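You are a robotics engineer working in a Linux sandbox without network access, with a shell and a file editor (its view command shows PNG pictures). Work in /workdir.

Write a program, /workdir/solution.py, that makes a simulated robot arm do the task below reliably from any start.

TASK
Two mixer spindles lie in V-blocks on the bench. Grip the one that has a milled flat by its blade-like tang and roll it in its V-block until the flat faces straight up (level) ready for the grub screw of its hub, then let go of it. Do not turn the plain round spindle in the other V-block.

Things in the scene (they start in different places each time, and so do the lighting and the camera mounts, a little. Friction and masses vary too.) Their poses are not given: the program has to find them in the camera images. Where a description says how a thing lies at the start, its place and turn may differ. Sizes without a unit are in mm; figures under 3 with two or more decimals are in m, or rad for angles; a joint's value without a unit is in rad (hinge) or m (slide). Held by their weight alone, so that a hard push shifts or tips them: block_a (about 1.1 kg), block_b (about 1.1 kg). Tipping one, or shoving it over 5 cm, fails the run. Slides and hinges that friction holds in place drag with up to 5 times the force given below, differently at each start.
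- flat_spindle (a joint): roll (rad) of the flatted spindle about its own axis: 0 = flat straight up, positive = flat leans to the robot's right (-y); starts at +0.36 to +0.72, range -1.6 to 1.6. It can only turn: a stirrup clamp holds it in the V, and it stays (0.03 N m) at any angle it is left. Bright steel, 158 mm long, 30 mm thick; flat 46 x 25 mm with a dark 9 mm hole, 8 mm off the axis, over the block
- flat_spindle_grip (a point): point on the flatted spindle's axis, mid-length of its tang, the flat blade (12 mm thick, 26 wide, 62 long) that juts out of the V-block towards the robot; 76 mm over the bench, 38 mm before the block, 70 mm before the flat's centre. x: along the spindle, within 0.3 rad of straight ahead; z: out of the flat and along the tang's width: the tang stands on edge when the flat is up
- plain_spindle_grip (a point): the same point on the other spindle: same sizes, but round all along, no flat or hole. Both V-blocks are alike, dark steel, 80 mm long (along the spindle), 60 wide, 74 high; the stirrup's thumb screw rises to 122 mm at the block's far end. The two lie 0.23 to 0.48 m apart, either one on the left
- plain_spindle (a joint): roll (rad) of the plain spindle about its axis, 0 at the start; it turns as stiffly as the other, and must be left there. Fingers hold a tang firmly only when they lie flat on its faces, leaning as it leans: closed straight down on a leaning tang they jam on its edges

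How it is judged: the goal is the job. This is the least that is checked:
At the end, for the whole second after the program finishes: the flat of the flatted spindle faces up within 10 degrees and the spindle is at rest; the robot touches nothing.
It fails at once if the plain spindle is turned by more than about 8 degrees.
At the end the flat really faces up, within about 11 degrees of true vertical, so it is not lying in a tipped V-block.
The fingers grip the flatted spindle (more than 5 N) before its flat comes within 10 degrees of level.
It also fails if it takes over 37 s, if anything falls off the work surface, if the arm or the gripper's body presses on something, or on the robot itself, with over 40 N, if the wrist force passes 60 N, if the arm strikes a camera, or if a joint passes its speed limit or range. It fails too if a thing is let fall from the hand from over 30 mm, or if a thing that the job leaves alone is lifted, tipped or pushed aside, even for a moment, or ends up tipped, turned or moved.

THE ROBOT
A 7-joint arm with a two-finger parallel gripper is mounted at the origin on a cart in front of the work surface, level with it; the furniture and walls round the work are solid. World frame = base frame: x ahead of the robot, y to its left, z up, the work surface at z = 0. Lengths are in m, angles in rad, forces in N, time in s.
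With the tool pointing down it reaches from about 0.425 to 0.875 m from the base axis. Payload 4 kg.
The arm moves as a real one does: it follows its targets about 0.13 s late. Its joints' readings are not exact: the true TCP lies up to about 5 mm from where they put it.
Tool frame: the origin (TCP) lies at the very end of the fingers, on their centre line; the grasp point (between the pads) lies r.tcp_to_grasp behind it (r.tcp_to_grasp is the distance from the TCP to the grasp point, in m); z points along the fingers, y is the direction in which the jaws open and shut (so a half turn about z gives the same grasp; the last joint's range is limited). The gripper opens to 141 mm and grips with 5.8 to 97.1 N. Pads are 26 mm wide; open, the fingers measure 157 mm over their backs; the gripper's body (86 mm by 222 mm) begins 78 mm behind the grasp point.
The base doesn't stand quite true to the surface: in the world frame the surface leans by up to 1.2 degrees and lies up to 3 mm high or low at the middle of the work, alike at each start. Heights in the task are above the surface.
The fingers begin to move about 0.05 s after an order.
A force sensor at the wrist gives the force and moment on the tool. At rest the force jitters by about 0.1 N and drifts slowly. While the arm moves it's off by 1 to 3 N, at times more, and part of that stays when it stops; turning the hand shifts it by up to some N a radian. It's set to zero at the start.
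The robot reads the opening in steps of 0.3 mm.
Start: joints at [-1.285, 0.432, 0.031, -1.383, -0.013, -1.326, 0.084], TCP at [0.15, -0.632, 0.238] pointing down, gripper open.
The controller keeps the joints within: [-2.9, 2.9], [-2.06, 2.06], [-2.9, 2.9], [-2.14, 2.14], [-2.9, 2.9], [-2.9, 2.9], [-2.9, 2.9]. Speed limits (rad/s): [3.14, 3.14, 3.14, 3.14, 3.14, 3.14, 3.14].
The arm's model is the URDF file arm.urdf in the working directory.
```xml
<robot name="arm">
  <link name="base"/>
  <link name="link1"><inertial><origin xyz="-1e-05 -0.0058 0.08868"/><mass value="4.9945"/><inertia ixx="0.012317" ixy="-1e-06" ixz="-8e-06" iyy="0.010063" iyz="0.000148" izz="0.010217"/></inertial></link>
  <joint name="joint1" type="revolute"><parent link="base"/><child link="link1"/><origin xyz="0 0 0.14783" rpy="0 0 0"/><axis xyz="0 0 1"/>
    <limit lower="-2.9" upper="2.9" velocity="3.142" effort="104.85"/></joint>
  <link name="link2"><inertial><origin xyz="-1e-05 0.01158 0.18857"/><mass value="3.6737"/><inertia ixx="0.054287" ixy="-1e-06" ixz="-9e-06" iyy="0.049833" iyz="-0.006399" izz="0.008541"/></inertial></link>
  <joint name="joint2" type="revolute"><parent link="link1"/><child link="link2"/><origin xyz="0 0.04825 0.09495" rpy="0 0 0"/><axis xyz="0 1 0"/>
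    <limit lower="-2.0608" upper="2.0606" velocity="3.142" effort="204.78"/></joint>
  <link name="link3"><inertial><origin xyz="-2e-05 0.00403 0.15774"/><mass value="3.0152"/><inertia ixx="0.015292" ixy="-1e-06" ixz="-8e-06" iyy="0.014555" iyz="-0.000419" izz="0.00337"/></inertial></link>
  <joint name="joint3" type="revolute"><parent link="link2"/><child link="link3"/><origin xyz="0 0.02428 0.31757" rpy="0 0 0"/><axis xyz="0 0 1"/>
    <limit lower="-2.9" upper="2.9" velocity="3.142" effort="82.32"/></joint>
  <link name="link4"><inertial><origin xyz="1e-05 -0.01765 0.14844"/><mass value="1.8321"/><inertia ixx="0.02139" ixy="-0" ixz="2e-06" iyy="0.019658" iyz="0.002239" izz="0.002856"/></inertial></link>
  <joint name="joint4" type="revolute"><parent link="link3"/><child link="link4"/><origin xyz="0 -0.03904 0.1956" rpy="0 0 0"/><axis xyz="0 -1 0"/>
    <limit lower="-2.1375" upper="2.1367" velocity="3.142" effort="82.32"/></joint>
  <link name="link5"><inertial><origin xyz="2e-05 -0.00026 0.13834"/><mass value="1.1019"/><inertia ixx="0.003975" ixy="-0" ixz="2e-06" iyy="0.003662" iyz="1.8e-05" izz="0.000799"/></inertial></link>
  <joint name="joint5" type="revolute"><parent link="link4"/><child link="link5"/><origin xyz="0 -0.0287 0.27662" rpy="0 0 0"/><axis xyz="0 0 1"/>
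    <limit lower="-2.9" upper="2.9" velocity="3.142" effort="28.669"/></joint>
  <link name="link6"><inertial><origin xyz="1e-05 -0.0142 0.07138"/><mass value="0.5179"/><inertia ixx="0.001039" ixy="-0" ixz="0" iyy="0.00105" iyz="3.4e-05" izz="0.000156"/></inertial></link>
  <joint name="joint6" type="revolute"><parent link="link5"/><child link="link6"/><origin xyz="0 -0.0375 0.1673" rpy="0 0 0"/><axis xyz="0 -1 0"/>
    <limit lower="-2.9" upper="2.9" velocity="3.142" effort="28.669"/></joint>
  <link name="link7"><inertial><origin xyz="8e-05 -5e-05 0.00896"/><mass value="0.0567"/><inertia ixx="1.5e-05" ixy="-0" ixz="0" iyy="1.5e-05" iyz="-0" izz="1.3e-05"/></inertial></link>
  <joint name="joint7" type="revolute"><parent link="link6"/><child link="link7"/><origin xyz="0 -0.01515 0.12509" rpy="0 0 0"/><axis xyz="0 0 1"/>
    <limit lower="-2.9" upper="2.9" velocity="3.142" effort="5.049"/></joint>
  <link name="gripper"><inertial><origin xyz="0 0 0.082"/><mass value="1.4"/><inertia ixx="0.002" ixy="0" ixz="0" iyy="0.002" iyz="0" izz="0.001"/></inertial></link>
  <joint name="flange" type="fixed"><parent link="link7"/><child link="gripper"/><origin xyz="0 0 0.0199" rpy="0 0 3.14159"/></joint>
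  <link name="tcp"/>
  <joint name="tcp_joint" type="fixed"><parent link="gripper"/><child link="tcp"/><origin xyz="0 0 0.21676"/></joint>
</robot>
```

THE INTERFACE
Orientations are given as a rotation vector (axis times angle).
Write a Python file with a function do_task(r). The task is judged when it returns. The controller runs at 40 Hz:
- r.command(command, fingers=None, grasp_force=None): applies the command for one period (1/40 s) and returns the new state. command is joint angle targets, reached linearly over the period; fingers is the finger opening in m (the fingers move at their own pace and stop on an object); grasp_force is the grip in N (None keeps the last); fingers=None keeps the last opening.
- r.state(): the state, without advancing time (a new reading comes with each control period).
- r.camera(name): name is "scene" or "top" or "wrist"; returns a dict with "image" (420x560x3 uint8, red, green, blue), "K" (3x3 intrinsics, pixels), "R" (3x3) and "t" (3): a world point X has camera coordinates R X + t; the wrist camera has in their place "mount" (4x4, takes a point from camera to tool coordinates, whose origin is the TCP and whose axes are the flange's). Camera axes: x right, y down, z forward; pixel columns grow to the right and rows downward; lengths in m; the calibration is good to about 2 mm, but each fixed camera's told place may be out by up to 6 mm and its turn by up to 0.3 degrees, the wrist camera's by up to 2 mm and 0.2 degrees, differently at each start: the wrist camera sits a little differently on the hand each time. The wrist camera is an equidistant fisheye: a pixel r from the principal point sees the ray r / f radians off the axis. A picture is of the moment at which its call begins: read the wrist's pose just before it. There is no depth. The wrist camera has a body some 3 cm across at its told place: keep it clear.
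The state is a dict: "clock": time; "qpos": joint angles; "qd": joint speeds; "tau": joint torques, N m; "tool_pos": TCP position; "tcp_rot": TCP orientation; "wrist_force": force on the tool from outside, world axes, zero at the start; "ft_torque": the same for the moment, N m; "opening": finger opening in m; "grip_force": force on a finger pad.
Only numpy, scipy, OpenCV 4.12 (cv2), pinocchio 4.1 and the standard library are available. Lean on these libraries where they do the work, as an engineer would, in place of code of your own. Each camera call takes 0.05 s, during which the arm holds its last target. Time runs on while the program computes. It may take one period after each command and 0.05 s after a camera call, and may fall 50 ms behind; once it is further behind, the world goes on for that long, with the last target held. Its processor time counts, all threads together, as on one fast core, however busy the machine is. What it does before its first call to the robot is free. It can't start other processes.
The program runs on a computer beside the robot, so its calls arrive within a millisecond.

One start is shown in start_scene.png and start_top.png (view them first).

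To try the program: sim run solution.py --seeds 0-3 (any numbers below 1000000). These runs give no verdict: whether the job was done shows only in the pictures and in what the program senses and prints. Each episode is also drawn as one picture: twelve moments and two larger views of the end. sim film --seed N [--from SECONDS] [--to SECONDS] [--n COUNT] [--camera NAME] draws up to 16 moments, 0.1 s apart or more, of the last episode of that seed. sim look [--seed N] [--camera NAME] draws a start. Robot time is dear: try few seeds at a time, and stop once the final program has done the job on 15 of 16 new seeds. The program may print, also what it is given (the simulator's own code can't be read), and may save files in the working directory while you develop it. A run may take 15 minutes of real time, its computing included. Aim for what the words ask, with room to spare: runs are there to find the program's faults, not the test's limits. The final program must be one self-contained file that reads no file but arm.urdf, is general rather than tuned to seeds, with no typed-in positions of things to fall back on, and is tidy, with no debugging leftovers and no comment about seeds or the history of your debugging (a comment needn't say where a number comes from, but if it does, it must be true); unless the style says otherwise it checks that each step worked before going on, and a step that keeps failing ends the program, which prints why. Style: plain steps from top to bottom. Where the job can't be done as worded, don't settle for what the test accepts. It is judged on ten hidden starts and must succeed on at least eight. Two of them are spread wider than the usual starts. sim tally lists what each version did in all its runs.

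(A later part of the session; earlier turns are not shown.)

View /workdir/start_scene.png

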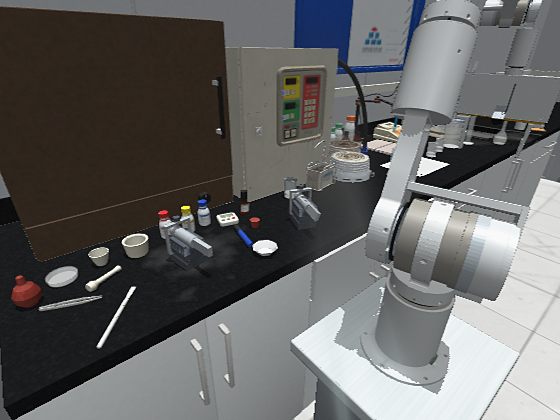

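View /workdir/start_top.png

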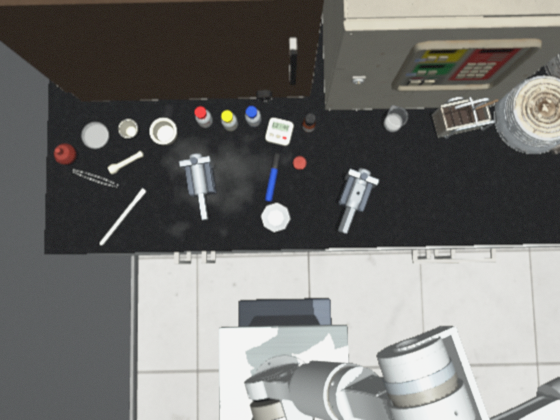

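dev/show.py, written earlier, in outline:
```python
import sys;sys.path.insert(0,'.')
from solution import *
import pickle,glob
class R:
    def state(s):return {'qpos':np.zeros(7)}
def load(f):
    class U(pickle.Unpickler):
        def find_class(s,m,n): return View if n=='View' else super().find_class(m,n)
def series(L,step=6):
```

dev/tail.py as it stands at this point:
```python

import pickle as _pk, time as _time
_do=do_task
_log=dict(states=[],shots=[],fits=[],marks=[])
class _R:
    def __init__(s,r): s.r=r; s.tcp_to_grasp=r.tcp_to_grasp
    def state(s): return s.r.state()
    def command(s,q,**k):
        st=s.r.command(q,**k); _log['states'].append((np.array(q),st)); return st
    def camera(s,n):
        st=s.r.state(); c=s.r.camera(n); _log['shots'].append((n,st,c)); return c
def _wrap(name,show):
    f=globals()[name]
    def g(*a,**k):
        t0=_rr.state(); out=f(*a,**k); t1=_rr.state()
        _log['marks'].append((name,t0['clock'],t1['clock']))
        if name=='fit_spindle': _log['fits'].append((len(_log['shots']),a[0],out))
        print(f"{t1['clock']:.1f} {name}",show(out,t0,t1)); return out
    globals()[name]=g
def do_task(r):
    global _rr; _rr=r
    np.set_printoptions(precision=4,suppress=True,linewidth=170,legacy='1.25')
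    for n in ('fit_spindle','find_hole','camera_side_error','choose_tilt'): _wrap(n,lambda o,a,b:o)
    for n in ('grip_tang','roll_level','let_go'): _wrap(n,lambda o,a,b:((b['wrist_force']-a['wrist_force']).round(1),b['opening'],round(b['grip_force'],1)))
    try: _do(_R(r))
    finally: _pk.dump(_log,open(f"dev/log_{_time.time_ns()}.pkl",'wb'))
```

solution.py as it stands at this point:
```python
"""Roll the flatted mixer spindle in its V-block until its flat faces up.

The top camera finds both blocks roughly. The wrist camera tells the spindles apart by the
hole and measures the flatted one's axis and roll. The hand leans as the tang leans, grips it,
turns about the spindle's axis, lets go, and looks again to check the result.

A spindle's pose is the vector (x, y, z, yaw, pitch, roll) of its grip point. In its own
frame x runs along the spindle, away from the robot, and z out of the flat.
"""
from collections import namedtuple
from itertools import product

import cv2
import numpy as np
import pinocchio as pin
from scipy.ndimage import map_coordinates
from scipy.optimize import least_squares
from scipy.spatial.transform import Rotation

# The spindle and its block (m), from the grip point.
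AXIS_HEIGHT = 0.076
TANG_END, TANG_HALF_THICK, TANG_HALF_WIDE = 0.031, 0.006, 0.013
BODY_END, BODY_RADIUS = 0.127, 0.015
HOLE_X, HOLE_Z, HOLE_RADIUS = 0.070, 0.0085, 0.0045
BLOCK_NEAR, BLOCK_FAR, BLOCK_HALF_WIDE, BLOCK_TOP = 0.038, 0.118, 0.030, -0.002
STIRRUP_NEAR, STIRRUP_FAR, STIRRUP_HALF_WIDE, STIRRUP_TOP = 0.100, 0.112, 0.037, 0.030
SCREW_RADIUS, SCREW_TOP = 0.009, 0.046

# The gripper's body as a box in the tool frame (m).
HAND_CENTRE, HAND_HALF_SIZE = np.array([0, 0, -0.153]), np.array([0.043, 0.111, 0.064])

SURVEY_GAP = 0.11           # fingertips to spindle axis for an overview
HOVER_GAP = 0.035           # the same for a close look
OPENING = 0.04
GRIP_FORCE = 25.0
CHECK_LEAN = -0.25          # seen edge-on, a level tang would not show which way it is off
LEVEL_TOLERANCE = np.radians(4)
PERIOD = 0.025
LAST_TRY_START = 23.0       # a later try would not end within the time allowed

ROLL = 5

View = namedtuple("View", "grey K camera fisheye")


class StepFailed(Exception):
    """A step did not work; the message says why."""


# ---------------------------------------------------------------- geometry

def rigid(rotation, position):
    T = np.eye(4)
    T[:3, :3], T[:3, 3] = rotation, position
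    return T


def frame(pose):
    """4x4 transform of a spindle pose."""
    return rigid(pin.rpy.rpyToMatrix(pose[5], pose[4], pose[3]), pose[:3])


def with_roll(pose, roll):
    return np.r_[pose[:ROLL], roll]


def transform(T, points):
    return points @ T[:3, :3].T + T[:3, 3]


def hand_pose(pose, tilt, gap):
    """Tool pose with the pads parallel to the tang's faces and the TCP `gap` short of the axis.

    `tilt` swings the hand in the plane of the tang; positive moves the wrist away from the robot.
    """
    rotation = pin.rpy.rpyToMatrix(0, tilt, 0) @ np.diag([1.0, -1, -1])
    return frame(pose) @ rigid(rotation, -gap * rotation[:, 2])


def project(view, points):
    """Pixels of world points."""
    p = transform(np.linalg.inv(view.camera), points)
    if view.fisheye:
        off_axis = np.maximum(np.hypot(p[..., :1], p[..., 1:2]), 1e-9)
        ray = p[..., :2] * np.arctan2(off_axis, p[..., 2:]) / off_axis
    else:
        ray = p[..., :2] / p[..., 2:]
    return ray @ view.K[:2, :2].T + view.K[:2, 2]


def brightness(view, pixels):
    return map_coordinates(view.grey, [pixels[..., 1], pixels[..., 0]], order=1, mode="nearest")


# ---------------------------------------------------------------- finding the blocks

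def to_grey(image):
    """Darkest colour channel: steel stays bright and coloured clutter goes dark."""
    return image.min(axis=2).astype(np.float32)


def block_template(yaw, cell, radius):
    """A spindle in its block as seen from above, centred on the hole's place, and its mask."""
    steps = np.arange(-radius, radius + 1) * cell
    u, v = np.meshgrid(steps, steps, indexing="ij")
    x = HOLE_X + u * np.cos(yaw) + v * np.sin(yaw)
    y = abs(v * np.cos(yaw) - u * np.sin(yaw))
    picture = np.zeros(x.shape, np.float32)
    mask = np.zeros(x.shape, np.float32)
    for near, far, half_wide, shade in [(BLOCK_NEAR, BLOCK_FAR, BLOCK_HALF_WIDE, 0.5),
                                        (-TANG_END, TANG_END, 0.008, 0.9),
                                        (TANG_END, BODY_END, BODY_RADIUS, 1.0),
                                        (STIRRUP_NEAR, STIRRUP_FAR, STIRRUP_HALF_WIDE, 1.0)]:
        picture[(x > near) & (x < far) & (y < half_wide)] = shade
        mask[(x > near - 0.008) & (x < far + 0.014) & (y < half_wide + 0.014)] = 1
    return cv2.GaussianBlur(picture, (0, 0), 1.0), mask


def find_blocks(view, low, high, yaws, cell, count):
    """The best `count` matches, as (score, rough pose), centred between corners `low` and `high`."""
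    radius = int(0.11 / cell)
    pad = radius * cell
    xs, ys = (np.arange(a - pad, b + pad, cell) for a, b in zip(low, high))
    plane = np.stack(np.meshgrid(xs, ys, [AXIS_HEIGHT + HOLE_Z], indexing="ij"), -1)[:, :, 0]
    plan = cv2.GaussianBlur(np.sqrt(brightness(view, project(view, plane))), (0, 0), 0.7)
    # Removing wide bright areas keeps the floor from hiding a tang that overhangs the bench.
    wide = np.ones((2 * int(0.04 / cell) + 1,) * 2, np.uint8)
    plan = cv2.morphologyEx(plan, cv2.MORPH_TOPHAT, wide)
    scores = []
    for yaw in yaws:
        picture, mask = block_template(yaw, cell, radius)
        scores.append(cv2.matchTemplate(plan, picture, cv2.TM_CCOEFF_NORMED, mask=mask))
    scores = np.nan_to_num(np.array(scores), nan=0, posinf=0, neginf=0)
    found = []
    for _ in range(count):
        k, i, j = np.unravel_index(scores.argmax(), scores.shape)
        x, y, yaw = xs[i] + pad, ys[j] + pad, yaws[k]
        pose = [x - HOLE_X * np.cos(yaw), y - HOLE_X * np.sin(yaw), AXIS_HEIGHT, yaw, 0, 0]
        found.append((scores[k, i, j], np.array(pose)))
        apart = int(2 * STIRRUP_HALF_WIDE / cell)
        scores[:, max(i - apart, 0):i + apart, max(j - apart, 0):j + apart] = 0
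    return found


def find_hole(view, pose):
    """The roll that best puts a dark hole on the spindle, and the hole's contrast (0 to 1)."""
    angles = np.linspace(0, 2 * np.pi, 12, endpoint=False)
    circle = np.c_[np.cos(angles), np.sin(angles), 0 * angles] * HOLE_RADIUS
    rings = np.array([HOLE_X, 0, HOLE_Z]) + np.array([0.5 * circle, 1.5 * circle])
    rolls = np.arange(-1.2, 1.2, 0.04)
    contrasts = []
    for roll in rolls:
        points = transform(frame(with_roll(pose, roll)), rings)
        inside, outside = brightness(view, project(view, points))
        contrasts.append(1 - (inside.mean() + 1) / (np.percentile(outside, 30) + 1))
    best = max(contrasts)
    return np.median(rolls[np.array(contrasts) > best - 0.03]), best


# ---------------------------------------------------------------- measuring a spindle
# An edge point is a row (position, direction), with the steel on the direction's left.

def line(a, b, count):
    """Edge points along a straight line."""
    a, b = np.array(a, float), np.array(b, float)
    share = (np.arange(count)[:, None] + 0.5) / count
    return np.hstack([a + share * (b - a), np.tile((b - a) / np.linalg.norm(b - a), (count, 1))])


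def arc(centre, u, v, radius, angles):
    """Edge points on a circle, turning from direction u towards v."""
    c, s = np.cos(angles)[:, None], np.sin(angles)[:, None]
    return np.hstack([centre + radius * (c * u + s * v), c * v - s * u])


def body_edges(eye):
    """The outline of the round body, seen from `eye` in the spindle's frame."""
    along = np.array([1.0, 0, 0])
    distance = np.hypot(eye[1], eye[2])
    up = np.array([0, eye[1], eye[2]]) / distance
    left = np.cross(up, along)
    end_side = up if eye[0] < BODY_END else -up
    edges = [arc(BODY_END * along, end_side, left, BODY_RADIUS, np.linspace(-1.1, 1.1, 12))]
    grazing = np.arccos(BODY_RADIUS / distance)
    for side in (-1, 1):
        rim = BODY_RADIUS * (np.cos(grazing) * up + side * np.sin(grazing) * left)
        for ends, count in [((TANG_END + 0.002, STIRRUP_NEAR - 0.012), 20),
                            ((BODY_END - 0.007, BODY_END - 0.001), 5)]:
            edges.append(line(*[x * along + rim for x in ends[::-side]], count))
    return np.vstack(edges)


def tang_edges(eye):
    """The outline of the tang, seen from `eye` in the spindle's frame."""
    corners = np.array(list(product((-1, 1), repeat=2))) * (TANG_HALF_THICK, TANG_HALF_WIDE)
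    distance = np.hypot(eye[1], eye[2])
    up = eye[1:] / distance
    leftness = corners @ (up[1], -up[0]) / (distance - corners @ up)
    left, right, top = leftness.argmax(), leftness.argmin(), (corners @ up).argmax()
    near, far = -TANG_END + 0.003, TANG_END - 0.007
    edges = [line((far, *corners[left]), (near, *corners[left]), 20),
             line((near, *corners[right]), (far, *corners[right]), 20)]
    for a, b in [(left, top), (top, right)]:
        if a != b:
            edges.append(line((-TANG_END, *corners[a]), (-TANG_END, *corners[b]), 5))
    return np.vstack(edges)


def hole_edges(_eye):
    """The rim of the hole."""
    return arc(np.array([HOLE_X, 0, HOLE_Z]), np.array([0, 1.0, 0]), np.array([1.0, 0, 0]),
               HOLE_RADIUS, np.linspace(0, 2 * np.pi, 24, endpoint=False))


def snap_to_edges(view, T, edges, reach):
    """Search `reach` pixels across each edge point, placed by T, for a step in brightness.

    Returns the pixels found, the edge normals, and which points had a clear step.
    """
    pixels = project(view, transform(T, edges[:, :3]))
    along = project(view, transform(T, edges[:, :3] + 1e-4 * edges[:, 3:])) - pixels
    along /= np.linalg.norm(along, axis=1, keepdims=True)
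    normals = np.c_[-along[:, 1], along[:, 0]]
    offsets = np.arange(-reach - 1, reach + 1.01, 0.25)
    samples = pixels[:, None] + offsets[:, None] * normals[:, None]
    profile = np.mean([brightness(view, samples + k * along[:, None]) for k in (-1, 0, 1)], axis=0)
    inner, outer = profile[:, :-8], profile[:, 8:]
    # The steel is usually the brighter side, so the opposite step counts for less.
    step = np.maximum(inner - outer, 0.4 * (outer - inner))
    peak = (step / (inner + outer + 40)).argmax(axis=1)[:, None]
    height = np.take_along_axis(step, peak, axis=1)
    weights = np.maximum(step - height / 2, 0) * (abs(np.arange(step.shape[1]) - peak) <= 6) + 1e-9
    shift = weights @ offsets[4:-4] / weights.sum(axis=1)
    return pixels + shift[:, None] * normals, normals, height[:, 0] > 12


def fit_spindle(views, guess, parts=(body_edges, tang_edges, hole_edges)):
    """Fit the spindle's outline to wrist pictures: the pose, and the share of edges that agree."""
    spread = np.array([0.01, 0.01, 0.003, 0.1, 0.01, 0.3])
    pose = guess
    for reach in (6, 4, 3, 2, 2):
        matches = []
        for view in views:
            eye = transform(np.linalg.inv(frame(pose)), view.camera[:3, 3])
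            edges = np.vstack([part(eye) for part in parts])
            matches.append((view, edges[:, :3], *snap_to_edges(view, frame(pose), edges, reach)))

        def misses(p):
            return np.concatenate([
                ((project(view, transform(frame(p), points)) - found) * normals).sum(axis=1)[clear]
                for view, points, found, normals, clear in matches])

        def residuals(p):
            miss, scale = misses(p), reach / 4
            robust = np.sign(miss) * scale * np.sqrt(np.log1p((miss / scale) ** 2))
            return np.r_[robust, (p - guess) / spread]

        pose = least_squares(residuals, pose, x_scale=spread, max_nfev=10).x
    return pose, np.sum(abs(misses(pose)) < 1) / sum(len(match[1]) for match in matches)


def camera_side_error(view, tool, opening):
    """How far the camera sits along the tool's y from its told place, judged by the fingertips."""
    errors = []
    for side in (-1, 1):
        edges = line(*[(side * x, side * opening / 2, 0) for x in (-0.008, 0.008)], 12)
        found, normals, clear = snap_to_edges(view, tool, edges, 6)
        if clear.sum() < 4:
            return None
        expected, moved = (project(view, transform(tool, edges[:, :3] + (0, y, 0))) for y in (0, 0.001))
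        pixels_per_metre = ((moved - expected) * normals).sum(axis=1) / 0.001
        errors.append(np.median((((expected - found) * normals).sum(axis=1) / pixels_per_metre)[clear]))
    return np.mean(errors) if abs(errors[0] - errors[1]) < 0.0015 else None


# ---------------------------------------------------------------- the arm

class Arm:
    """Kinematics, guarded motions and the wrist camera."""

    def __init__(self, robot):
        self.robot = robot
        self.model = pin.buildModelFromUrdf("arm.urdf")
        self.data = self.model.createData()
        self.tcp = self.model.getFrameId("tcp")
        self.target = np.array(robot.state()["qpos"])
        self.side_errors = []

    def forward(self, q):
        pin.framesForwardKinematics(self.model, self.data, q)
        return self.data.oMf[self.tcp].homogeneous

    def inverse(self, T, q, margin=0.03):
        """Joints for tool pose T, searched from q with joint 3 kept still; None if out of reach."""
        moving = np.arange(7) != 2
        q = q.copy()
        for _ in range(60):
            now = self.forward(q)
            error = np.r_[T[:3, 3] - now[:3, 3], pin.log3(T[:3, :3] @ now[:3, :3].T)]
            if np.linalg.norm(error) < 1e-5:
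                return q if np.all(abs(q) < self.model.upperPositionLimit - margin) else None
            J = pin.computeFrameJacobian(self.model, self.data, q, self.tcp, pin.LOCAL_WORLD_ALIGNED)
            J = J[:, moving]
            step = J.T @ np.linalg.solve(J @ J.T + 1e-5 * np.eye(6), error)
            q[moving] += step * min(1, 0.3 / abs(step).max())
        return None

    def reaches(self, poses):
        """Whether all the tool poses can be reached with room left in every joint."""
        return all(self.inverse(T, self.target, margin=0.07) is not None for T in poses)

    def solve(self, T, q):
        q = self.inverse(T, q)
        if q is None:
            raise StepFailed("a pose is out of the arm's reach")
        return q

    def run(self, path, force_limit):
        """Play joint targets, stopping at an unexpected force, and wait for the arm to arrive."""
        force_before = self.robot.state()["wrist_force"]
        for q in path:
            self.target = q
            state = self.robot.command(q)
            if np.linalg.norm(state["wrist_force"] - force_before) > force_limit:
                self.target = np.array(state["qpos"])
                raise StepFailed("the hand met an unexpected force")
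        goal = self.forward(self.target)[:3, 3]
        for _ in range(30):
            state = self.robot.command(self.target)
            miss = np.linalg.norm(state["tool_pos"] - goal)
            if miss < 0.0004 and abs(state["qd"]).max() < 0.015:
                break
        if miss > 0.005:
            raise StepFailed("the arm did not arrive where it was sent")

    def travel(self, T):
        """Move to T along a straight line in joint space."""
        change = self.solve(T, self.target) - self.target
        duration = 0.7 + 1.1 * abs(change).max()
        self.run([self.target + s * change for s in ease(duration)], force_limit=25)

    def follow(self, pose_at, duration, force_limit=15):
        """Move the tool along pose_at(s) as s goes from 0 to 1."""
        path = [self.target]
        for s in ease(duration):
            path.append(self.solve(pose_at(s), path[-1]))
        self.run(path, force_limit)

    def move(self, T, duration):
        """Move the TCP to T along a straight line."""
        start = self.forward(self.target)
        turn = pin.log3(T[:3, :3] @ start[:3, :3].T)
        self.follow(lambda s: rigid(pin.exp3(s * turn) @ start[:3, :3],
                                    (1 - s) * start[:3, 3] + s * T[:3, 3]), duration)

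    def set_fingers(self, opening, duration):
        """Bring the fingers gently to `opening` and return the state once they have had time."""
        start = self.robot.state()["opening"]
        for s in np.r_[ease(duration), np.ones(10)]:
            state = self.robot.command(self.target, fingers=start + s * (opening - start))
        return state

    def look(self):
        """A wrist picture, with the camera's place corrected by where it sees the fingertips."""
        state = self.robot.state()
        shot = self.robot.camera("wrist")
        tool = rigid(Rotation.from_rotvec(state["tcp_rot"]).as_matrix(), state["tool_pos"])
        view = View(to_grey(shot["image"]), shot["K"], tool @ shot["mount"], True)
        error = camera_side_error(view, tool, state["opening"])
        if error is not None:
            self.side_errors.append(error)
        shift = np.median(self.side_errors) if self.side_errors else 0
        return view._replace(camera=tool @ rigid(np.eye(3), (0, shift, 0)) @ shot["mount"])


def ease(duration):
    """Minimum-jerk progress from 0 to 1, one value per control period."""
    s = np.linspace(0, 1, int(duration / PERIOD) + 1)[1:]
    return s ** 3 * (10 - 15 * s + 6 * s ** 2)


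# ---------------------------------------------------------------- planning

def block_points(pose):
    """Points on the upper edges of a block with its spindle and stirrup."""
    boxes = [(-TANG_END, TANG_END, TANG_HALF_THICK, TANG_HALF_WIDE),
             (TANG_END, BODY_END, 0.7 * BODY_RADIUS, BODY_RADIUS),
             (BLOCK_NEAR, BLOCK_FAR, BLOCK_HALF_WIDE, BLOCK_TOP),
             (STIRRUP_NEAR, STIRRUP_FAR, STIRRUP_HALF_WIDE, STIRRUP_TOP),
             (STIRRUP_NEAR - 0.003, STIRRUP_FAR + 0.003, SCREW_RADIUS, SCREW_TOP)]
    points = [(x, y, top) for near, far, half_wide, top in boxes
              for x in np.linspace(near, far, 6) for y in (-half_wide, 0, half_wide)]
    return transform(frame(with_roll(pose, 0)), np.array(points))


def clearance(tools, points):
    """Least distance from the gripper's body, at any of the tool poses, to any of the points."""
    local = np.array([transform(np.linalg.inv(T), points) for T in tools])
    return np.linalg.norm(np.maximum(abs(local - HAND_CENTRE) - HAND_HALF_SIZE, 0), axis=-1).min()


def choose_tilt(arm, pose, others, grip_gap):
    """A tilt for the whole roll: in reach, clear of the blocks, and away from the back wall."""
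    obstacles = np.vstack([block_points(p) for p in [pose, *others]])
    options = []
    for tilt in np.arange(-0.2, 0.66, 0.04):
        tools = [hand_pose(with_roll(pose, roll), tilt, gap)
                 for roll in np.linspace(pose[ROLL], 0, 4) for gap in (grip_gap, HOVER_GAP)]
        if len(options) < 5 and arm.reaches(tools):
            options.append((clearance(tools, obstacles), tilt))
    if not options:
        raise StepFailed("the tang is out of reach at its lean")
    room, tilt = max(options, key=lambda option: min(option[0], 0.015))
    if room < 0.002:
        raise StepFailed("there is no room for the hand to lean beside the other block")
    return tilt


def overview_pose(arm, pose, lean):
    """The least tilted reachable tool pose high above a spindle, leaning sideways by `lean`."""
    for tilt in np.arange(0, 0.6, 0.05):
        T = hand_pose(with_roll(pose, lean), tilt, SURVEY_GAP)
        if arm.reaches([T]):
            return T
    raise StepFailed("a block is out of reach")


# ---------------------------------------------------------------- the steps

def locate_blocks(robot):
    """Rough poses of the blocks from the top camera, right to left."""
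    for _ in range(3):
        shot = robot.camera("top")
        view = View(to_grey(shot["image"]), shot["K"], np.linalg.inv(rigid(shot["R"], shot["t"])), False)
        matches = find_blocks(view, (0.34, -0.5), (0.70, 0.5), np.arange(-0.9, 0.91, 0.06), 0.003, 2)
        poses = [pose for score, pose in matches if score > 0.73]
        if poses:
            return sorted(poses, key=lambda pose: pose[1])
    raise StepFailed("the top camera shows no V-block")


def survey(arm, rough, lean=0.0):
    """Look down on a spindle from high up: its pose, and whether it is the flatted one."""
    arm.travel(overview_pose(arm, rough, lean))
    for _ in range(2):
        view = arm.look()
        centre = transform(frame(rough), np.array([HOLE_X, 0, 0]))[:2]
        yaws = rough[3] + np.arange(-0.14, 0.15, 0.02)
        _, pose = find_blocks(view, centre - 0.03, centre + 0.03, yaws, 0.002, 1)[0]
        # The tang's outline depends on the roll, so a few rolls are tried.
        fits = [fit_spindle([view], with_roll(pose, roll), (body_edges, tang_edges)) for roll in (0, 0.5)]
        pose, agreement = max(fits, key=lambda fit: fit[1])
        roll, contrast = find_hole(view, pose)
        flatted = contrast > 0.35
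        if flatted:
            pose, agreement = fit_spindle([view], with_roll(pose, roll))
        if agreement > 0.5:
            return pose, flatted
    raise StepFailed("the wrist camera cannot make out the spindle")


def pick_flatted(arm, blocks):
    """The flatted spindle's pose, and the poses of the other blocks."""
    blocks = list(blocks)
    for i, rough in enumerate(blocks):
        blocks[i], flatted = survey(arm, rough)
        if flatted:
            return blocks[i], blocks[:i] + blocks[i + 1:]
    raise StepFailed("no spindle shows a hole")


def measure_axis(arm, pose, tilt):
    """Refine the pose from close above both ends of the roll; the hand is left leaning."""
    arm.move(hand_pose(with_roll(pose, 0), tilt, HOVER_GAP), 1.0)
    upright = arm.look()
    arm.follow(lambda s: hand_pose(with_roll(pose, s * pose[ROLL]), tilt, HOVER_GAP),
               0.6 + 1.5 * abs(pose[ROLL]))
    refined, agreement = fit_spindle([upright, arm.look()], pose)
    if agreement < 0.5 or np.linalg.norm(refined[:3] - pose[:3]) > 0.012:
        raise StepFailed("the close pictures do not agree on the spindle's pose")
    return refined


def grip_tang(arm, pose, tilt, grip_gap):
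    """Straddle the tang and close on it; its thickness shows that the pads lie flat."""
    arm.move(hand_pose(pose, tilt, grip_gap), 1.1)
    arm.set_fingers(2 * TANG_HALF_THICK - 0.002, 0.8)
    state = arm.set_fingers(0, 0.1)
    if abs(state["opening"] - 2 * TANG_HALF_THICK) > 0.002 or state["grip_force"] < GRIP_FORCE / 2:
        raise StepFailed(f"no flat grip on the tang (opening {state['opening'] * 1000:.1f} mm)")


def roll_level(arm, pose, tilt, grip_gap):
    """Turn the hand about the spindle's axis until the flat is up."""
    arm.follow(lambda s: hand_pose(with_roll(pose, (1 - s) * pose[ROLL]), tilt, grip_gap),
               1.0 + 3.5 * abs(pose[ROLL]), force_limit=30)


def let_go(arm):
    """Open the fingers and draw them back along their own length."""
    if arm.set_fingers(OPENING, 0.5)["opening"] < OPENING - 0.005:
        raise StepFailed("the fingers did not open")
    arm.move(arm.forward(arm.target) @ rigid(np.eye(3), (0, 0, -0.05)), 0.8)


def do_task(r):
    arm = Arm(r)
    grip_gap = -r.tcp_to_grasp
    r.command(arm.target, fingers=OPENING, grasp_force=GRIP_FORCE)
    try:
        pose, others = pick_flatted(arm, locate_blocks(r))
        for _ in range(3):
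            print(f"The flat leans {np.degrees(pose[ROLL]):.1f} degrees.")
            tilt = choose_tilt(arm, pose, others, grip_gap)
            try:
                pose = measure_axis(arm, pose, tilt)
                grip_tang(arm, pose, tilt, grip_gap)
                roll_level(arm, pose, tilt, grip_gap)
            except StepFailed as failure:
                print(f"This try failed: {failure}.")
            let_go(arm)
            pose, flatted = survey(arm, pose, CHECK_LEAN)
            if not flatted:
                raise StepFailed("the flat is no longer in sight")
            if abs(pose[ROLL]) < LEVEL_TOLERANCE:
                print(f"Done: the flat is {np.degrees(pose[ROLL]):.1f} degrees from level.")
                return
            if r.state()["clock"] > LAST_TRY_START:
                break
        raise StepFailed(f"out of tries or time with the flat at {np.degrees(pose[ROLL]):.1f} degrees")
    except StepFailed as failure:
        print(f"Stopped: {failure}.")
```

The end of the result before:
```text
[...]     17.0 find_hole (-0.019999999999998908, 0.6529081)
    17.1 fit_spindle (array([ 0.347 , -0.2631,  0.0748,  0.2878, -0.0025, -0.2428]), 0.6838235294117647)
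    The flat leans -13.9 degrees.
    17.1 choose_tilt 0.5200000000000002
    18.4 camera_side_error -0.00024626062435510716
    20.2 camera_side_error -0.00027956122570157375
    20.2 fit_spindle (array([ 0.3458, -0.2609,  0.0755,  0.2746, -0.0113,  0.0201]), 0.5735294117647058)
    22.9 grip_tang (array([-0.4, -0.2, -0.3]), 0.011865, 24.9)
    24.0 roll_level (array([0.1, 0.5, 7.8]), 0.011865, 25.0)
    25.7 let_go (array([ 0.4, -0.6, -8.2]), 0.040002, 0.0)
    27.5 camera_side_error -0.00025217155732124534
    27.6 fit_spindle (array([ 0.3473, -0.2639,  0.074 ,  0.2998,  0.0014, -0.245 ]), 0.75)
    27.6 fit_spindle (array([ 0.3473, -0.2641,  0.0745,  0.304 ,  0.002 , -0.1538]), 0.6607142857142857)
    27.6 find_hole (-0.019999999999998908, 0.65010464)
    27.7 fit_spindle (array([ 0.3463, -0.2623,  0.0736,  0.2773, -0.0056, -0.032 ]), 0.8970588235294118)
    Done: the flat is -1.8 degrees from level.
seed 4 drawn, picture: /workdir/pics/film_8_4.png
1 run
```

```bash
cd /workdir; cat > dev/ov.py <<'E'
import sys;sys.path.insert(0,'dev')
from show import *
fs=sorted(glob.glob('dev/log_*.pkl'));t=[]
for a in sys.argv[1:]:
    i,k=map(int,a.split(':'));n,vs,(p,ag)=load(fs[i])['fits'][k];t+=[overlay(v,p) for v in vs]
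cv2.imwrite('m.png',np.hstack(t))
E
python3 dev/ov.py 5:6 5:3 4:5
```

View /workdir/m.png

View /workdir/pics/film_7_28.png

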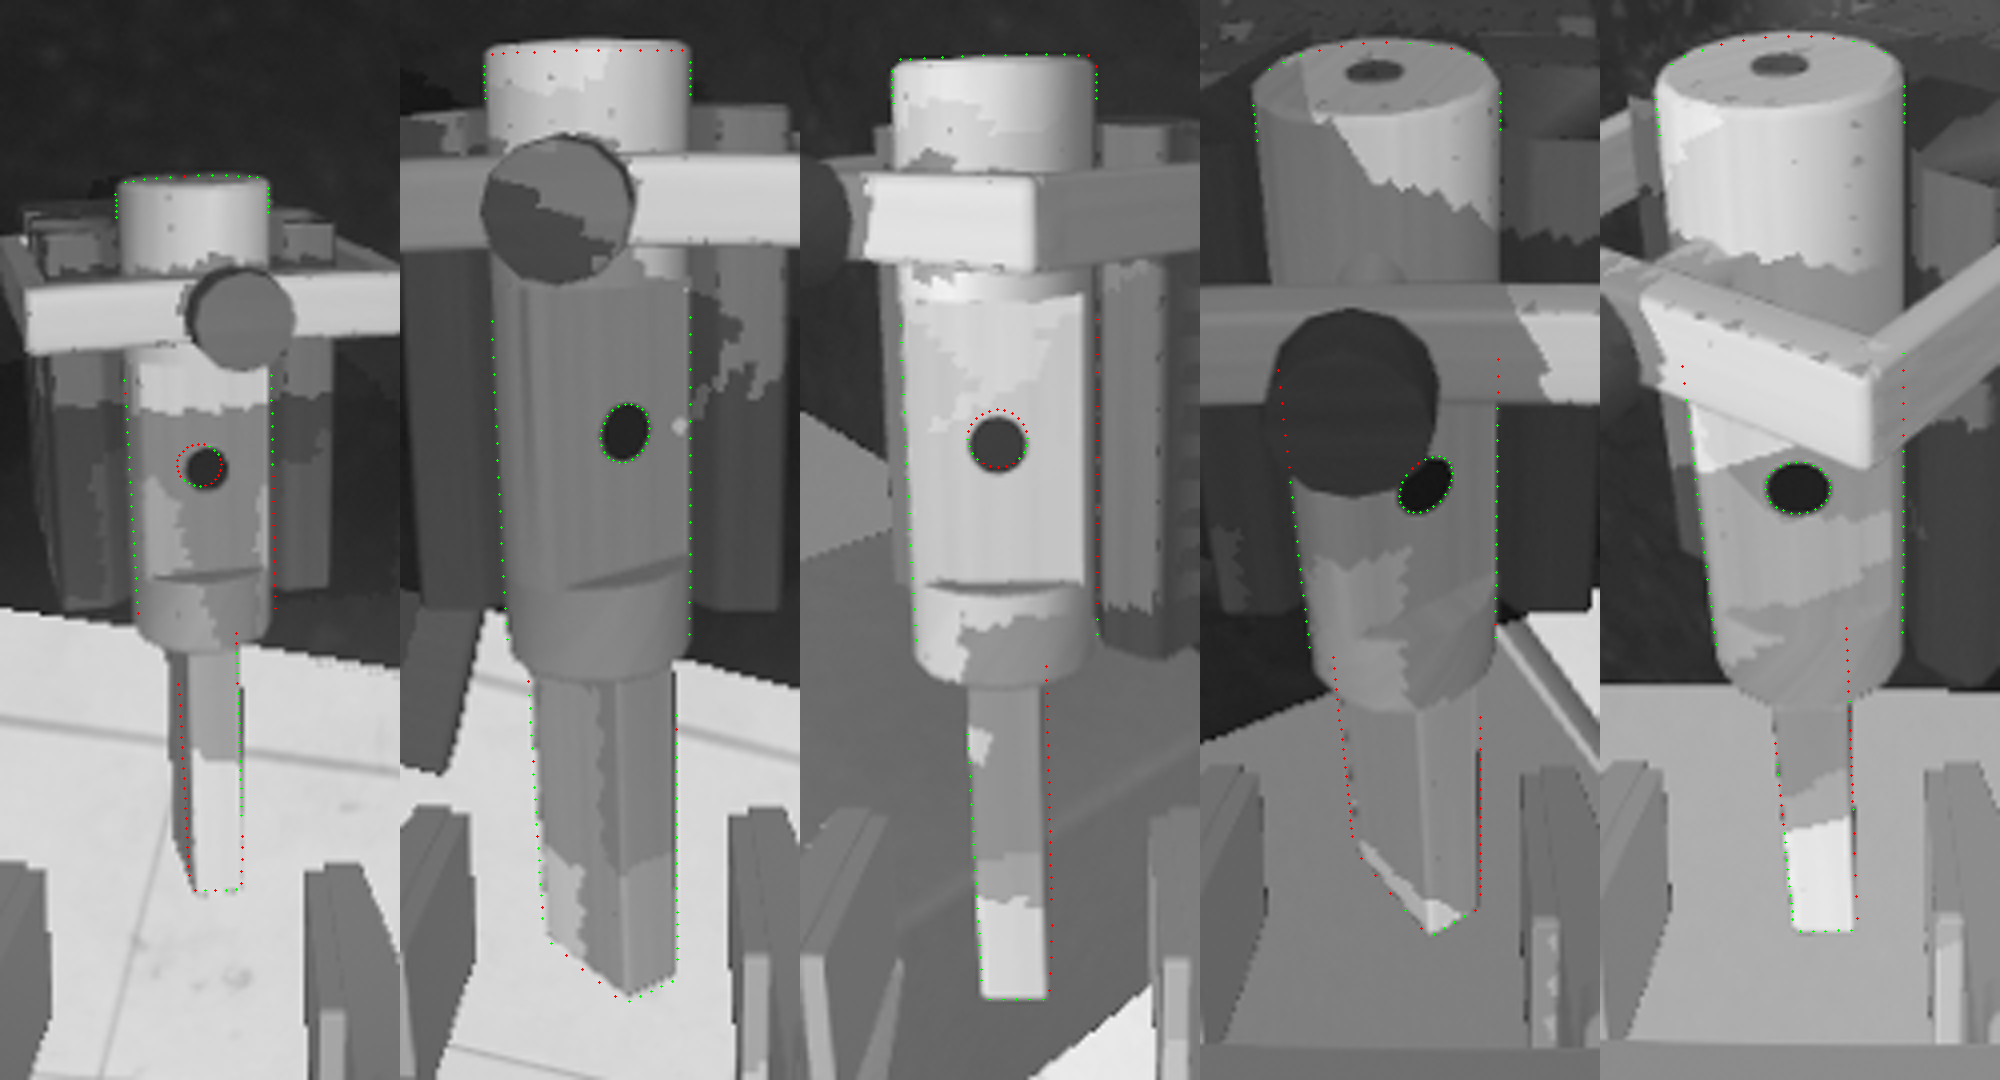

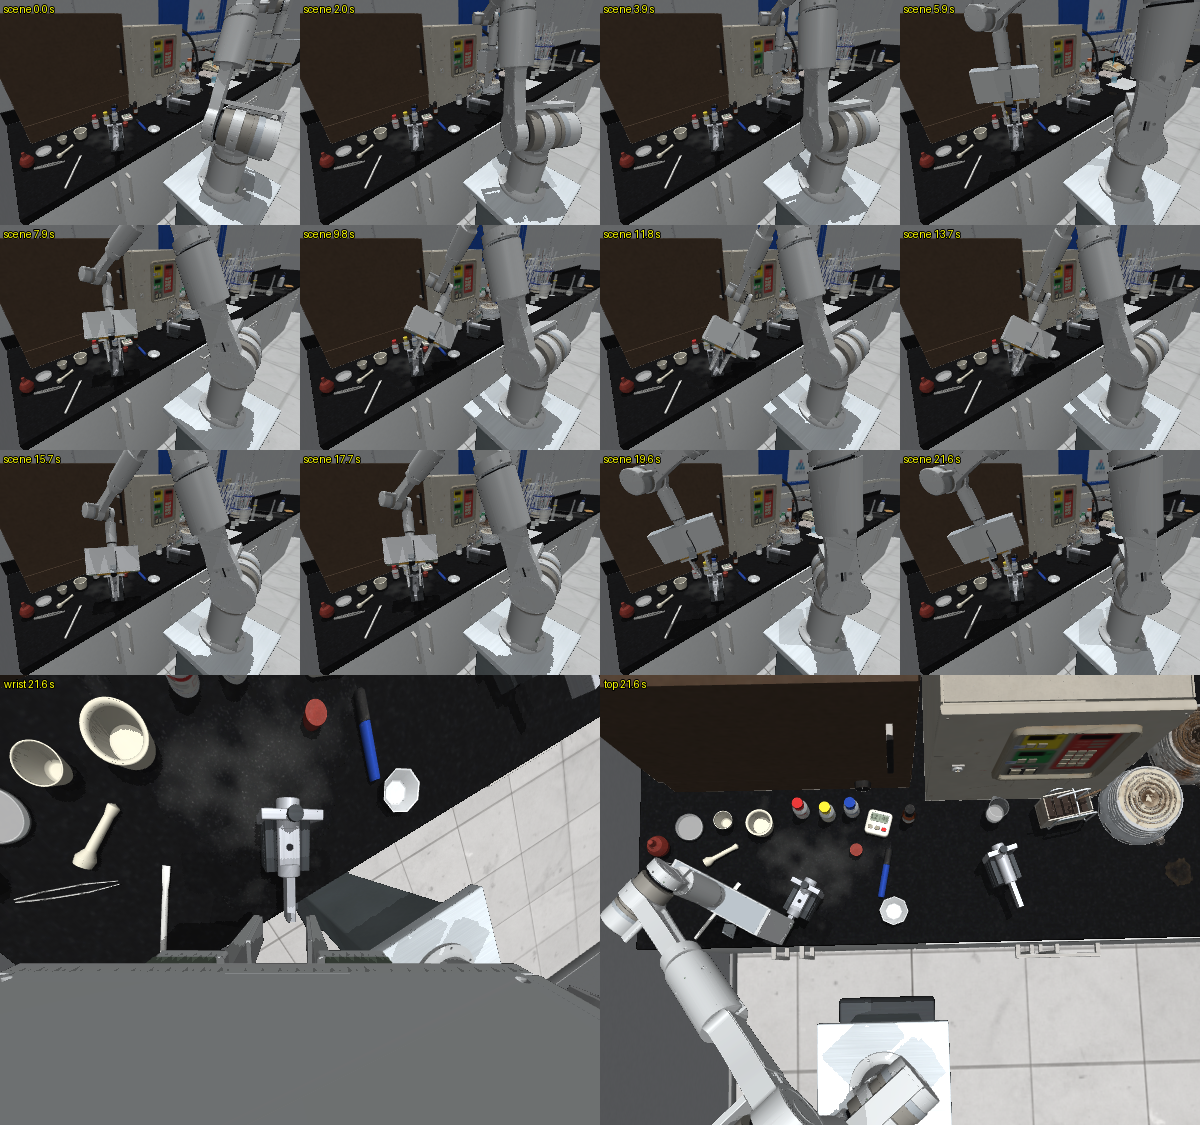

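```bash
cd /workdir; cat > dev/t_dims2.py <<'E'
import sys;sys.path.insert(0,'dev')
from show import *
import solution as S
np.set_printoptions(precision=4)
names=['BODY_END','HOLE_X','HOLE_Z','HOLE_RADIUS','BODY_RADIUS','TANG_HALF_THICK','TANG_HALF_WIDE']
d0=np.array([getattr(S,n) for n in names])
for f in sorted(glob.glob('dev/log_*.pkl')):
    L=load(f)
    k=[i for i,x in enumerate(L['fits']) if len(x[1])==2][0]
    V=L['fits'][k][1]+L['fits'][k-1][1];p0=L['fits'][k][2][0]
    x=np.r_[p0,d0,1,np.zeros(9)];x0=x.copy()
    def view(x,i):
        v=V[i];K=v.K.copy();K[0,0]*=x[13];K[1,1]*=x[13];C=v.camera.copy();C[:3,3]+=x[14+3*i:17+3*i];return v._replace(K=K,camera=C)
    def ed(x,i):
        for n,a in zip(names,x[6:]):setattr(S,n,a)
        eye=transform(np.linalg.inv(frame(p0)),V[i].camera[:3,3])
        return np.vstack([g(eye) for g in (body_edges,tang_edges,hole_edges)])
    try:
      for reach in (4,3,2,2):
        sn=[snap_to_edges(view(x,i),frame(x[:6]),ed(x,i),reach) for i in range(3)]
        def res(x):
            m=np.concatenate([((project(view(x,i),transform(frame(x[:6]),ed(x,i)[:,:3]))-sn[i][0])*sn[i][1]).sum(1)[sn[i][2]] for i in range(3)]);sc=reach/4
            return np.r_[np.sign(m)*sc*np.sqrt(np.log1p((m/sc)**2)),x[14:]/.001,(x[13]-1)/.0001,(x[4])/.01]
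        r=least_squares(res,x,x_scale='jac',max_nfev=15);x=r.x
    except ValueError: continue
    print(x[:6],(x[6:13]*1000).round(2),x[13].round(3),(x[14:]*1e3).round(1),np.median(abs(r.fun)).round(2))
print(names)
E
python3 dev/t_dims2.py
```

```text
[ 0.4561  0.0835  0.072  -0.0701 -0.0012  0.6806] [128.85  70.33   8.72   4.34  14.93   6.14  12.53] 1.0 [-0.4 -0.2 -0.3  0.8  0.2 -0.1 -0.5 -0.   0.4] 0.13
[ 0.3906 -0.2268  0.0778  0.6017  0.0026  0.3517] [126.99  69.05   8.37   4.42  14.62   5.66  13.15] 1.0 [-0.4 -0.5 -0.3  0.2  0.1  0.2  0.2  0.5  0.1] 0.11
[ 0.3905  0.232   0.0722 -0.4285 -0.0013  0.5692] [127.12  68.91   8.36   4.42  14.94   5.66  12.61] 1.0 [ 0.3  0.2  0.1  0.3  0.4 -0.1 -0.6 -0.5  0. ] 0.13
[ 0.428  -0.026   0.0733 -0.3004 -0.0079  0.6691] [128.03  69.66   8.21   4.33  14.67   6.02  12.51] 1.0 [-0.2 -0.2 -0.2  0.9 -0.1  0.1 -0.6  0.3  0.1] 0.12
[ 0.382   0.2231  0.0713 -0.5079 -0.0056  0.6359] [127.35  69.24   8.4    4.44  14.86   5.37  12.88] 1.0 [ 0.6  0.1  0.3  0.4  0.2  0.  -1.  -0.3 -0.3] 0.19
[ 0.3466 -0.2611  0.0781  0.2711  0.0112  0.7047] [126.02  68.17   7.96   4.37  14.59   5.59  12.48] 1.0 [-0.7 -0.4 -0.3  0.9 -0.2  0.6 -0.1  0.6 -0.3] 0.15
['BODY_END', 'HOLE_X', 'HOLE_Z', 'HOLE_RADIUS', 'BODY_RADIUS', 'TANG_HALF_THICK', 'TANG_HALF_WIDE']
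```

```bash
cd /workdir; python3 - <<'E'
s=open('solution.py').read()
s=s.replace('''# The spindle and its block (m), from the grip point.''','''# The spindle and its block (m), from the grip point, as their outlines show in the pictures.''')
s=s.replace("0.031, 0.006, 0.013","0.031, 0.0058, 0.0127").replace("0.070, 0.0085, 0.0045","0.069, 0.0084, 0.0044")
s=s.replace("np.linspace(0, 2 * np.pi, 24, endpoint=False)","np.linspace(0, 2 * np.pi, 32, endpoint=False)")
a=s.index("def fit_spindle");b=s.index("def camera_side_error")
s=s[:a]+'''def fit_spindle(views, guess, parts, reaches, spread):
    """Fit the given parts of the outline to wrist pictures, trusting `guess` to about `spread`.

    Returns the pose and the share of edge points that lie on an edge in the pictures.
    """
    def match(pose, reach):
        matches = []
        for view in views:
            eye = transform(np.linalg.inv(frame(pose)), view.camera[:3, 3])
            edges = np.vstack([part(eye) for part in parts])
            matches.append((view, edges[:, :3], *snap_to_edges(view, frame(pose), edges, reach)))
        return matches

    def misses(pose, matches):
        return np.concatenate([
            ((project(view, transform(frame(pose), points)) - found) * normals).sum(axis=1)[clear]
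            for view, points, found, normals, clear in matches])

    def residuals(pose, matches, scale):
        miss = misses(pose, matches)
        robust = np.sign(miss) * scale * np.sqrt(np.log1p((miss / scale) ** 2))
        return np.r_[robust, (pose - guess) / spread]

    pose = guess
    for reach in reaches:
        pose = least_squares(residuals, pose, args=(match(pose, reach), reach / 4),
                             x_scale=spread, max_nfev=10).x
    matches = match(pose, 1.5)
    return pose, np.sum(abs(misses(pose, matches)) < 0.8) / sum(len(m[1]) for m in matches)


def read_spindle(view, rough):
    """From one wrist picture: the spindle's pose, whether it is flatted, and how well it fits."""
    centre = transform(frame(rough), np.array([HOLE_X, 0, 0]))[:2]
    yaws = rough[3] + np.arange(-0.14, 0.15, 0.02)
    _, start = find_blocks(view, centre - 0.03, centre + 0.03, yaws, 0.002, 1)[0]
    # Shadows and bright backgrounds can mislead any one fit, so several are compared.
    trials = [((body_edges,), 0), ((body_edges, tang_edges), 0), ((body_edges, tang_edges), 0.5)]
    plain = [fit_spindle([view], with_roll(start, roll), parts, (6, 4, 2), LOOSE) for parts, roll in trials]
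    flatted = []
    for pose, _ in plain:
        roll, contrast = find_hole(view, pose)
        if contrast > 0.35:
            pose, _ = fit_spindle([view], with_roll(pose, roll), (body_edges, hole_edges), (3, 2), TIGHT)
            flatted.append(fit_spindle([view], pose, WHOLE_OUTLINE, (3, 2, 2), TIGHT))
    pose, agreement = max(flatted or plain[1:], key=lambda fit: fit[1])
    return pose, bool(flatted), agreement


'''+s[b:]
s=s.replace('''def snap_to_edges''','''WHOLE_OUTLINE = (body_edges, tang_edges, hole_edges)


def snap_to_edges''')
s=s.replace('''ROLL = 5
''','''ROLL = 5                    # index in a pose
LOOSE = np.array([0.01, 0.01, 0.003, 0.1, 0.01, 0.3])       # doubt in a rough pose
TIGHT = np.array([0.003, 0.003, 0.003, 0.02, 0.01, 0.06])   # doubt in a fitted pose
''')
a=s.index("        view = arm.look()\n        centre");b=s.index("        if agreement > 0.5:")
s=s[:a]+"        pose, flatted, agreement = read_spindle(arm.look(), rough)\n"+s[b:]
s=s.replace("fit_spindle([upright, arm.look()], pose)","fit_spindle([upright, arm.look()], pose, WHOLE_OUTLINE, (4, 3, 2, 2), TIGHT)")
s=s.replace("if agreement < 0.5 or np","if agreement < 0.4 or np")
open('solution.py','w').write(s)
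E
cat > dev/t_rob.py <<'E'
import sys;sys.path.insert(0,'dev')
from show import *
import time
np.set_printoptions(precision=4)
rng=np.random.default_rng(0)
for i,f in list(enumerate(sorted(glob.glob('dev/log_*.pkl'))))[int(sys.argv[1]):]:
    L=load(f);last={}
    for n,vs,(p,a) in L['fits']: last[n]=(vs,p)
    prev=None
    for n,(vs,p) in last.items():
        if len(vs)==2:
            O=[fit_spindle(vs,prev+rng.normal(size=6)*[.001,.001,.0015,.005,.003,.03],WHOLE_OUTLINE,(4,3,2,2),TIGHT) for _ in range(5)]
            P=np.array([o[0] for o in O]);print(i,'  close',P.mean(0),'ptp',np.ptp(P,axis=0),min(o[1] for o in O).round(2));continue
        t=time.process_time()
        O=[read_spindle(vs[0],p+rng.uniform(-1,1,6)*[.015,.015,0,.07,0,0]) for _ in range(8)]
        P=np.array([o[0] for o in O]);prev=P[0]
        print(i,sum(o[1] for o in O),'     ',P.mean(0),'ptp',np.ptp(P,axis=0),min(o[2] for o in O).round(2),round((time.process_time()-t)/8,2))
E
OMP_NUM_THREADS=1 python3 dev/t_rob.py 0
```

```text
0 0       [ 0.4137 -0.1614  0.0773  0.1606  0.0032  0.1101] ptp [0. 0. 0. 0. 0. 0.] 0.98 0.15
0 8       [ 0.4579  0.0834  0.0744 -0.071   0.0057  0.6943] ptp [0.     0.     0.     0.     0.0002 0.    ] 0.99 0.22
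0   close [ 0.4571  0.0836  0.0724 -0.069   0.008   0.7112] ptp [0.     0.     0.0002 0.0007 0.0023 0.0047] 0.88
0 8       [ 0.4569  0.0833  0.0742 -0.0662  0.0044 -0.0079] ptp [0.     0.     0.     0.     0.0003 0.0001] 0.85 0.27
1 8       [ 0.3904 -0.2272  0.0769  0.6023  0.0087  0.3548] ptp [0. 0. 0. 0. 0. 0.] 0.94 0.25
1   close [ 0.3903 -0.2266  0.0771  0.6041  0.0099  0.3568] ptp [0.     0.     0.0001 0.0007 0.0032 0.0023] 0.85
1 8       [ 0.3901 -0.2269  0.0769  0.6033  0.0078  0.0614] ptp [0. 0. 0. 0. 0. 0.] 0.83 0.28
1   close [ 0.3907 -0.2265  0.0765  0.6053  0.0058  0.0008] ptp [0.0001 0.     0.0005 0.0003 0.0023 0.0017] 0.8
1 8       [ 0.3903 -0.227   0.075   0.6032  0.0025  0.012 ] ptp [0.0002 0.0002 0.001  0.0003 0.0015 0.0431] 0.83 0.27
2 0       [ 0.4283 -0.139   0.0764 -0.6683  0.0016 -0.005 ] ptp [0.     0.     0.     0.0001 0.     0.001 ] 1.0 0.13
2 8       [ 0.3911  0.2325  0.0721 -0.4283  0.0024  0.5683] ptp [0.     0.     0.     0.     0.0001 0.    ] 0.97 0.22
2   close [ 0.3901  0.2319  0.0719 -0.4284 -0.0026  0.5623] ptp [0.     0.     0.0001 0.0003 0.0013 0.0019] 0.9
2 8       [ 0.3906  0.2322  0.0699 -0.4311  0.0011  0.0135] ptp [0.     0.     0.     0.0001 0.0003 0.0001] 0.96 0.22
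3 8       [ 0.4293 -0.0265  0.0743 -0.2994  0.0035  0.6776] ptp [0.     0.     0.     0.     0.0003 0.0001] 0.96 0.25
3   close [ 0.4283 -0.0257  0.0729 -0.298  -0.0009  0.6767] ptp [0.     0.0001 0.0004 0.0004 0.0039 0.0285] 0.84
3 8       [ 0.4294 -0.0257  0.0743 -0.301   0.0019  0.0163] ptp [0. 0. 0. 0. 0. 0.] 0.99 0.23
4 0       [ 0.4482 -0.3211  0.0773  0.3116  0.0035 -0.0116] ptp [0.     0.     0.     0.     0.     0.0001] 0.96 0.14
4 8       [ 0.3832  0.2232  0.072  -0.5066  0.0029  0.6309] ptp [0.     0.     0.     0.     0.0002 0.    ] 0.99 0.24
4   close [ 0.3818  0.2228  0.0713 -0.5075 -0.0046  0.631 ] ptp [0.0001 0.0003 0.0002 0.0026 0.0015 0.0463] 0.67
4 8       [ 0.3826  0.2227  0.0698 -0.5066  0.0005  0.0169] ptp [0.     0.0001 0.0004 0.     0.0008 0.0013] 0.9 0.26
5 8       [ 0.3459 -0.2617  0.0757  0.2696  0.0044  0.6776] ptp [0. 0. 0. 0. 0. 0.] 0.97 0.26
5   close [ 0.3461 -0.2609  0.0773  0.2715  0.0113  0.6839] ptp [0.     0.0001 0.0005 0.0004 0.0051 0.0405] 0.71
5 8       [ 0.3463 -0.2614  0.0738  0.2657 -0.0037 -0.0198] ptp [0.     0.     0.     0.     0.0001 0.    ] 0.93 0.26
5   close [ 0.3456 -0.2607  0.0748  0.2702 -0.0095  0.0028] ptp [0.     0.0001 0.0005 0.0007 0.0063 0.0119] 0.63
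5 8       [ 0.3466 -0.2623  0.0735  0.277  -0.0037 -0.0077] ptp [0.     0.     0.0001 0.0001 0.001  0.0013] 0.89 0.24
```

```bash
cd /workdir; python3 - <<'E'
s=open('solution.py').read()
s=s.replace("LAST_TRY_START = 23.0       # a later try would not end within the time allowed\n","TIME_LIMIT = 37.0\n")
s=s.replace('''            if r.state()["clock"] > LAST_TRY_START:
''','''            another_try = 13 + 5 * abs(pose[ROLL])
            if r.state()["clock"] + another_try > TIME_LIMIT:
''')
open('solution.py','w').write(s)
E
sed -i "s/for n in ('fit_spindle','find_hole','camera_side_error','choose_tilt'): _wrap(n,lambda o,a,b:o)/for n in ('fit_spindle','read_spindle','measure_axis','camera_side_error','choose_tilt'): _wrap(n,lambda o,a,b:o)/; s/^        print(f\"{t1/        if name=='fit_spindle' and len(a[0])==1: return out\n&/" dev/tail.py
cat solution.py dev/tail.py > logged.py; for s in 31 26 37 32; do sim run logged.py --seeds $s; done
```

```text
seed 31: ran (17.8 s, 0.85 s of it while the program computed)
  peaks (forces smoothed over 0.04 s; joint_speed as a share of its limit): {'wrist_N': 18.37, 'joint_speed': 0.33}
  printed:
    3.0 camera_side_error -0.0019486845962523335
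    3.2 read_spindle (array([ 0.5003, -0.2059,  0.0765,  0.3673,  0.0058,  0.4508]), True, 0.9513888888888888)
    The flat leans 25.8 degrees.
    3.2 choose_tilt -0.2
    4.9 camera_side_error -0.001956232879918398
    6.4 camera_side_error -0.0019288074371829847
    6.4 fit_spindle (array([ 0.4995, -0.2057,  0.0765,  0.3671,  0.014 ,  0.459 ]), 0.7256944444444444)
    6.5 measure_axis [ 0.4995 -0.2057  0.0765  0.3671  0.014   0.459 ]
    9.1 grip_tang (array([-1.2,  0.5,  2.8]), 0.011865, 25.0)
    12.5 roll_level (array([-2.1,  0.5, 16.1]), 0.011865, 25.0)
    14.2 let_go (array([  3. ,  -0.9, -18.6]), 0.040002, 0.0)
    16.3 camera_side_error -0.001943385945759168
    16.5 read_spindle (array([ 0.5008, -0.2041,  0.0771,  0.3482,  0.0048,  0.0098]), True, 1.0)
    Done: the flat is 0.6 degrees from level.
seed 31 drawn, picture: /workdir/pics/film_9_31.png
1 run
seed 26: ran (19.59 s, 1.04 s of it while the program computed)
  peaks (forces smoothed over 0.04 s; joint_speed as a share of its limit): {'wrist_N': 14.3, 'joint_speed': 0.35}
  printed:
    3.1 camera_side_error 0.00022912456336547115
    3.2 read_spindle (array([ 0.4575, -0.1618,  0.077 , -0.6038,  0.0026, -0.0032]), False, 1.0)
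    5.4 camera_side_error 0.00019938340449249681
    5.6 read_spindle (array([0.4757, 0.1624, 0.0729, 0.4823, 0.0084, 0.4078]), True, 1.0)
    The flat leans 23.4 degrees.
    5.6 choose_tilt -0.07999999999999999
    7.0 camera_side_error 0.00015273613564960643
    8.5 camera_side_error 0.0002354434672524841
    8.5 fit_spindle (array([0.475 , 0.1626, 0.0715, 0.4843, 0.0119, 0.4236]), 0.7777777777777778)
    8.5 measure_axis [0.475  0.1626 0.0715 0.4843 0.0119 0.4236]
    11.2 grip_tang (array([-0.1,  0. , -0.5]), 0.011865, 25.0)
    14.4 roll_level (array([-0.6, -1.2, 15.2]), 0.011865, 25.0)
    16.1 let_go (array([  1.1,   1. , -15.3]), 0.040002, 0.0)
    18.0 camera_side_error 0.000193508572486298
    18.2 read_spindle (array([0.4753, 0.1643, 0.0726, 0.4692, 0.0077, 0.0086]), True, 0.9861111111111112)
    Done: the flat is 0.5 degrees from level.
seed 26 drawn, picture: /workdir/pics/film_10_26.png
1 run
seed 37: ran (17.45 s, 0.8 s of it while the program computed)
  peaks (forces smoothed over 0.04 s; joint_speed as a share of its limit): {'wrist_N': 15.27, 'joint_speed': 0.38}
  printed:
    3.2 camera_side_error None
    3.4 read_spindle (array([ 0.4168, -0.0942,  0.0741,  0.5562,  0.0072,  0.3867]), True, 0.9930555555555556)
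    The flat leans 22.2 degrees.
    3.4 choose_tilt 0.20000000000000007
    5.2 camera_side_error -4.5175118266945404e-05
    6.6 camera_side_error None
    6.6 fit_spindle (array([ 0.4158, -0.0939,  0.0749,  0.5573,  0.0095,  0.3873]), 0.8333333333333334)
    6.6 measure_axis [ 0.4158 -0.0939  0.0749  0.5573  0.0095  0.3873]
    9.2 grip_tang (array([0. , 0. , 0.3]), 0.011865, 25.0)
    12.3 roll_level (array([ 0.1,  0.8, 16. ]), 0.011865, 25.0)
    14.1 let_go (array([ -0.2,  -0.8, -15.5]), 0.040002, 0.0)
    15.9 camera_side_error -6.501850162064714e-06
    16.1 read_spindle (array([ 0.4172, -0.0939,  0.0733,  0.5578,  0.0021,  0.0128]), True, 0.9444444444444444)
    Done: the flat is 0.7 degrees from level.
seed 37 drawn, picture: /workdir/pics/film_11_37.png
1 run
seed 32: ran (17.76 s, 0.91 s of it while the program computed)
  peaks (forces smoothed over 0.04 s; joint_speed as a share of its limit): {'wrist_N': 16.23, 'joint_speed': 0.33}
  printed:
    3.1 camera_side_error 8.755525384094812e-05
    3.3 read_spindle (array([ 0.5379, -0.2121,  0.0772,  0.1185,  0.0047,  0.4982]), True, 0.9861111111111112)
    The flat leans 28.5 degrees.
    3.3 choose_tilt -0.2
    4.6 camera_side_error 3.768881377692639e-05
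    6.3 camera_side_error 7.212363972313665e-05
    6.3 fit_spindle (array([ 0.5371, -0.2119,  0.0762,  0.1202,  0.0107,  0.5126]), 0.7534722222222222)
    6.3 measure_axis [ 0.5371 -0.2119  0.0762  0.1202  0.0107  0.5126]
    8.9 grip_tang (array([-1.5,  0.7,  1.1]), 0.011865, 25.0)
    12.4 roll_level (array([-1.6,  0.2, 16.1]), 0.011865, 25.0)
    14.2 let_go (array([  2.7,  -0.6, -16.9]), 0.040002, 0.0)
    16.2 camera_side_error 3.061562997407404e-05
    16.4 read_spindle (array([ 0.5386, -0.2102,  0.077 ,  0.103 ,  0.0021,  0.0122]), True, 0.9305555555555556)
    Done: the flat is 0.7 degrees from level.
seed 32 drawn, picture: /workdir/pics/film_12_32.png
1 run
```

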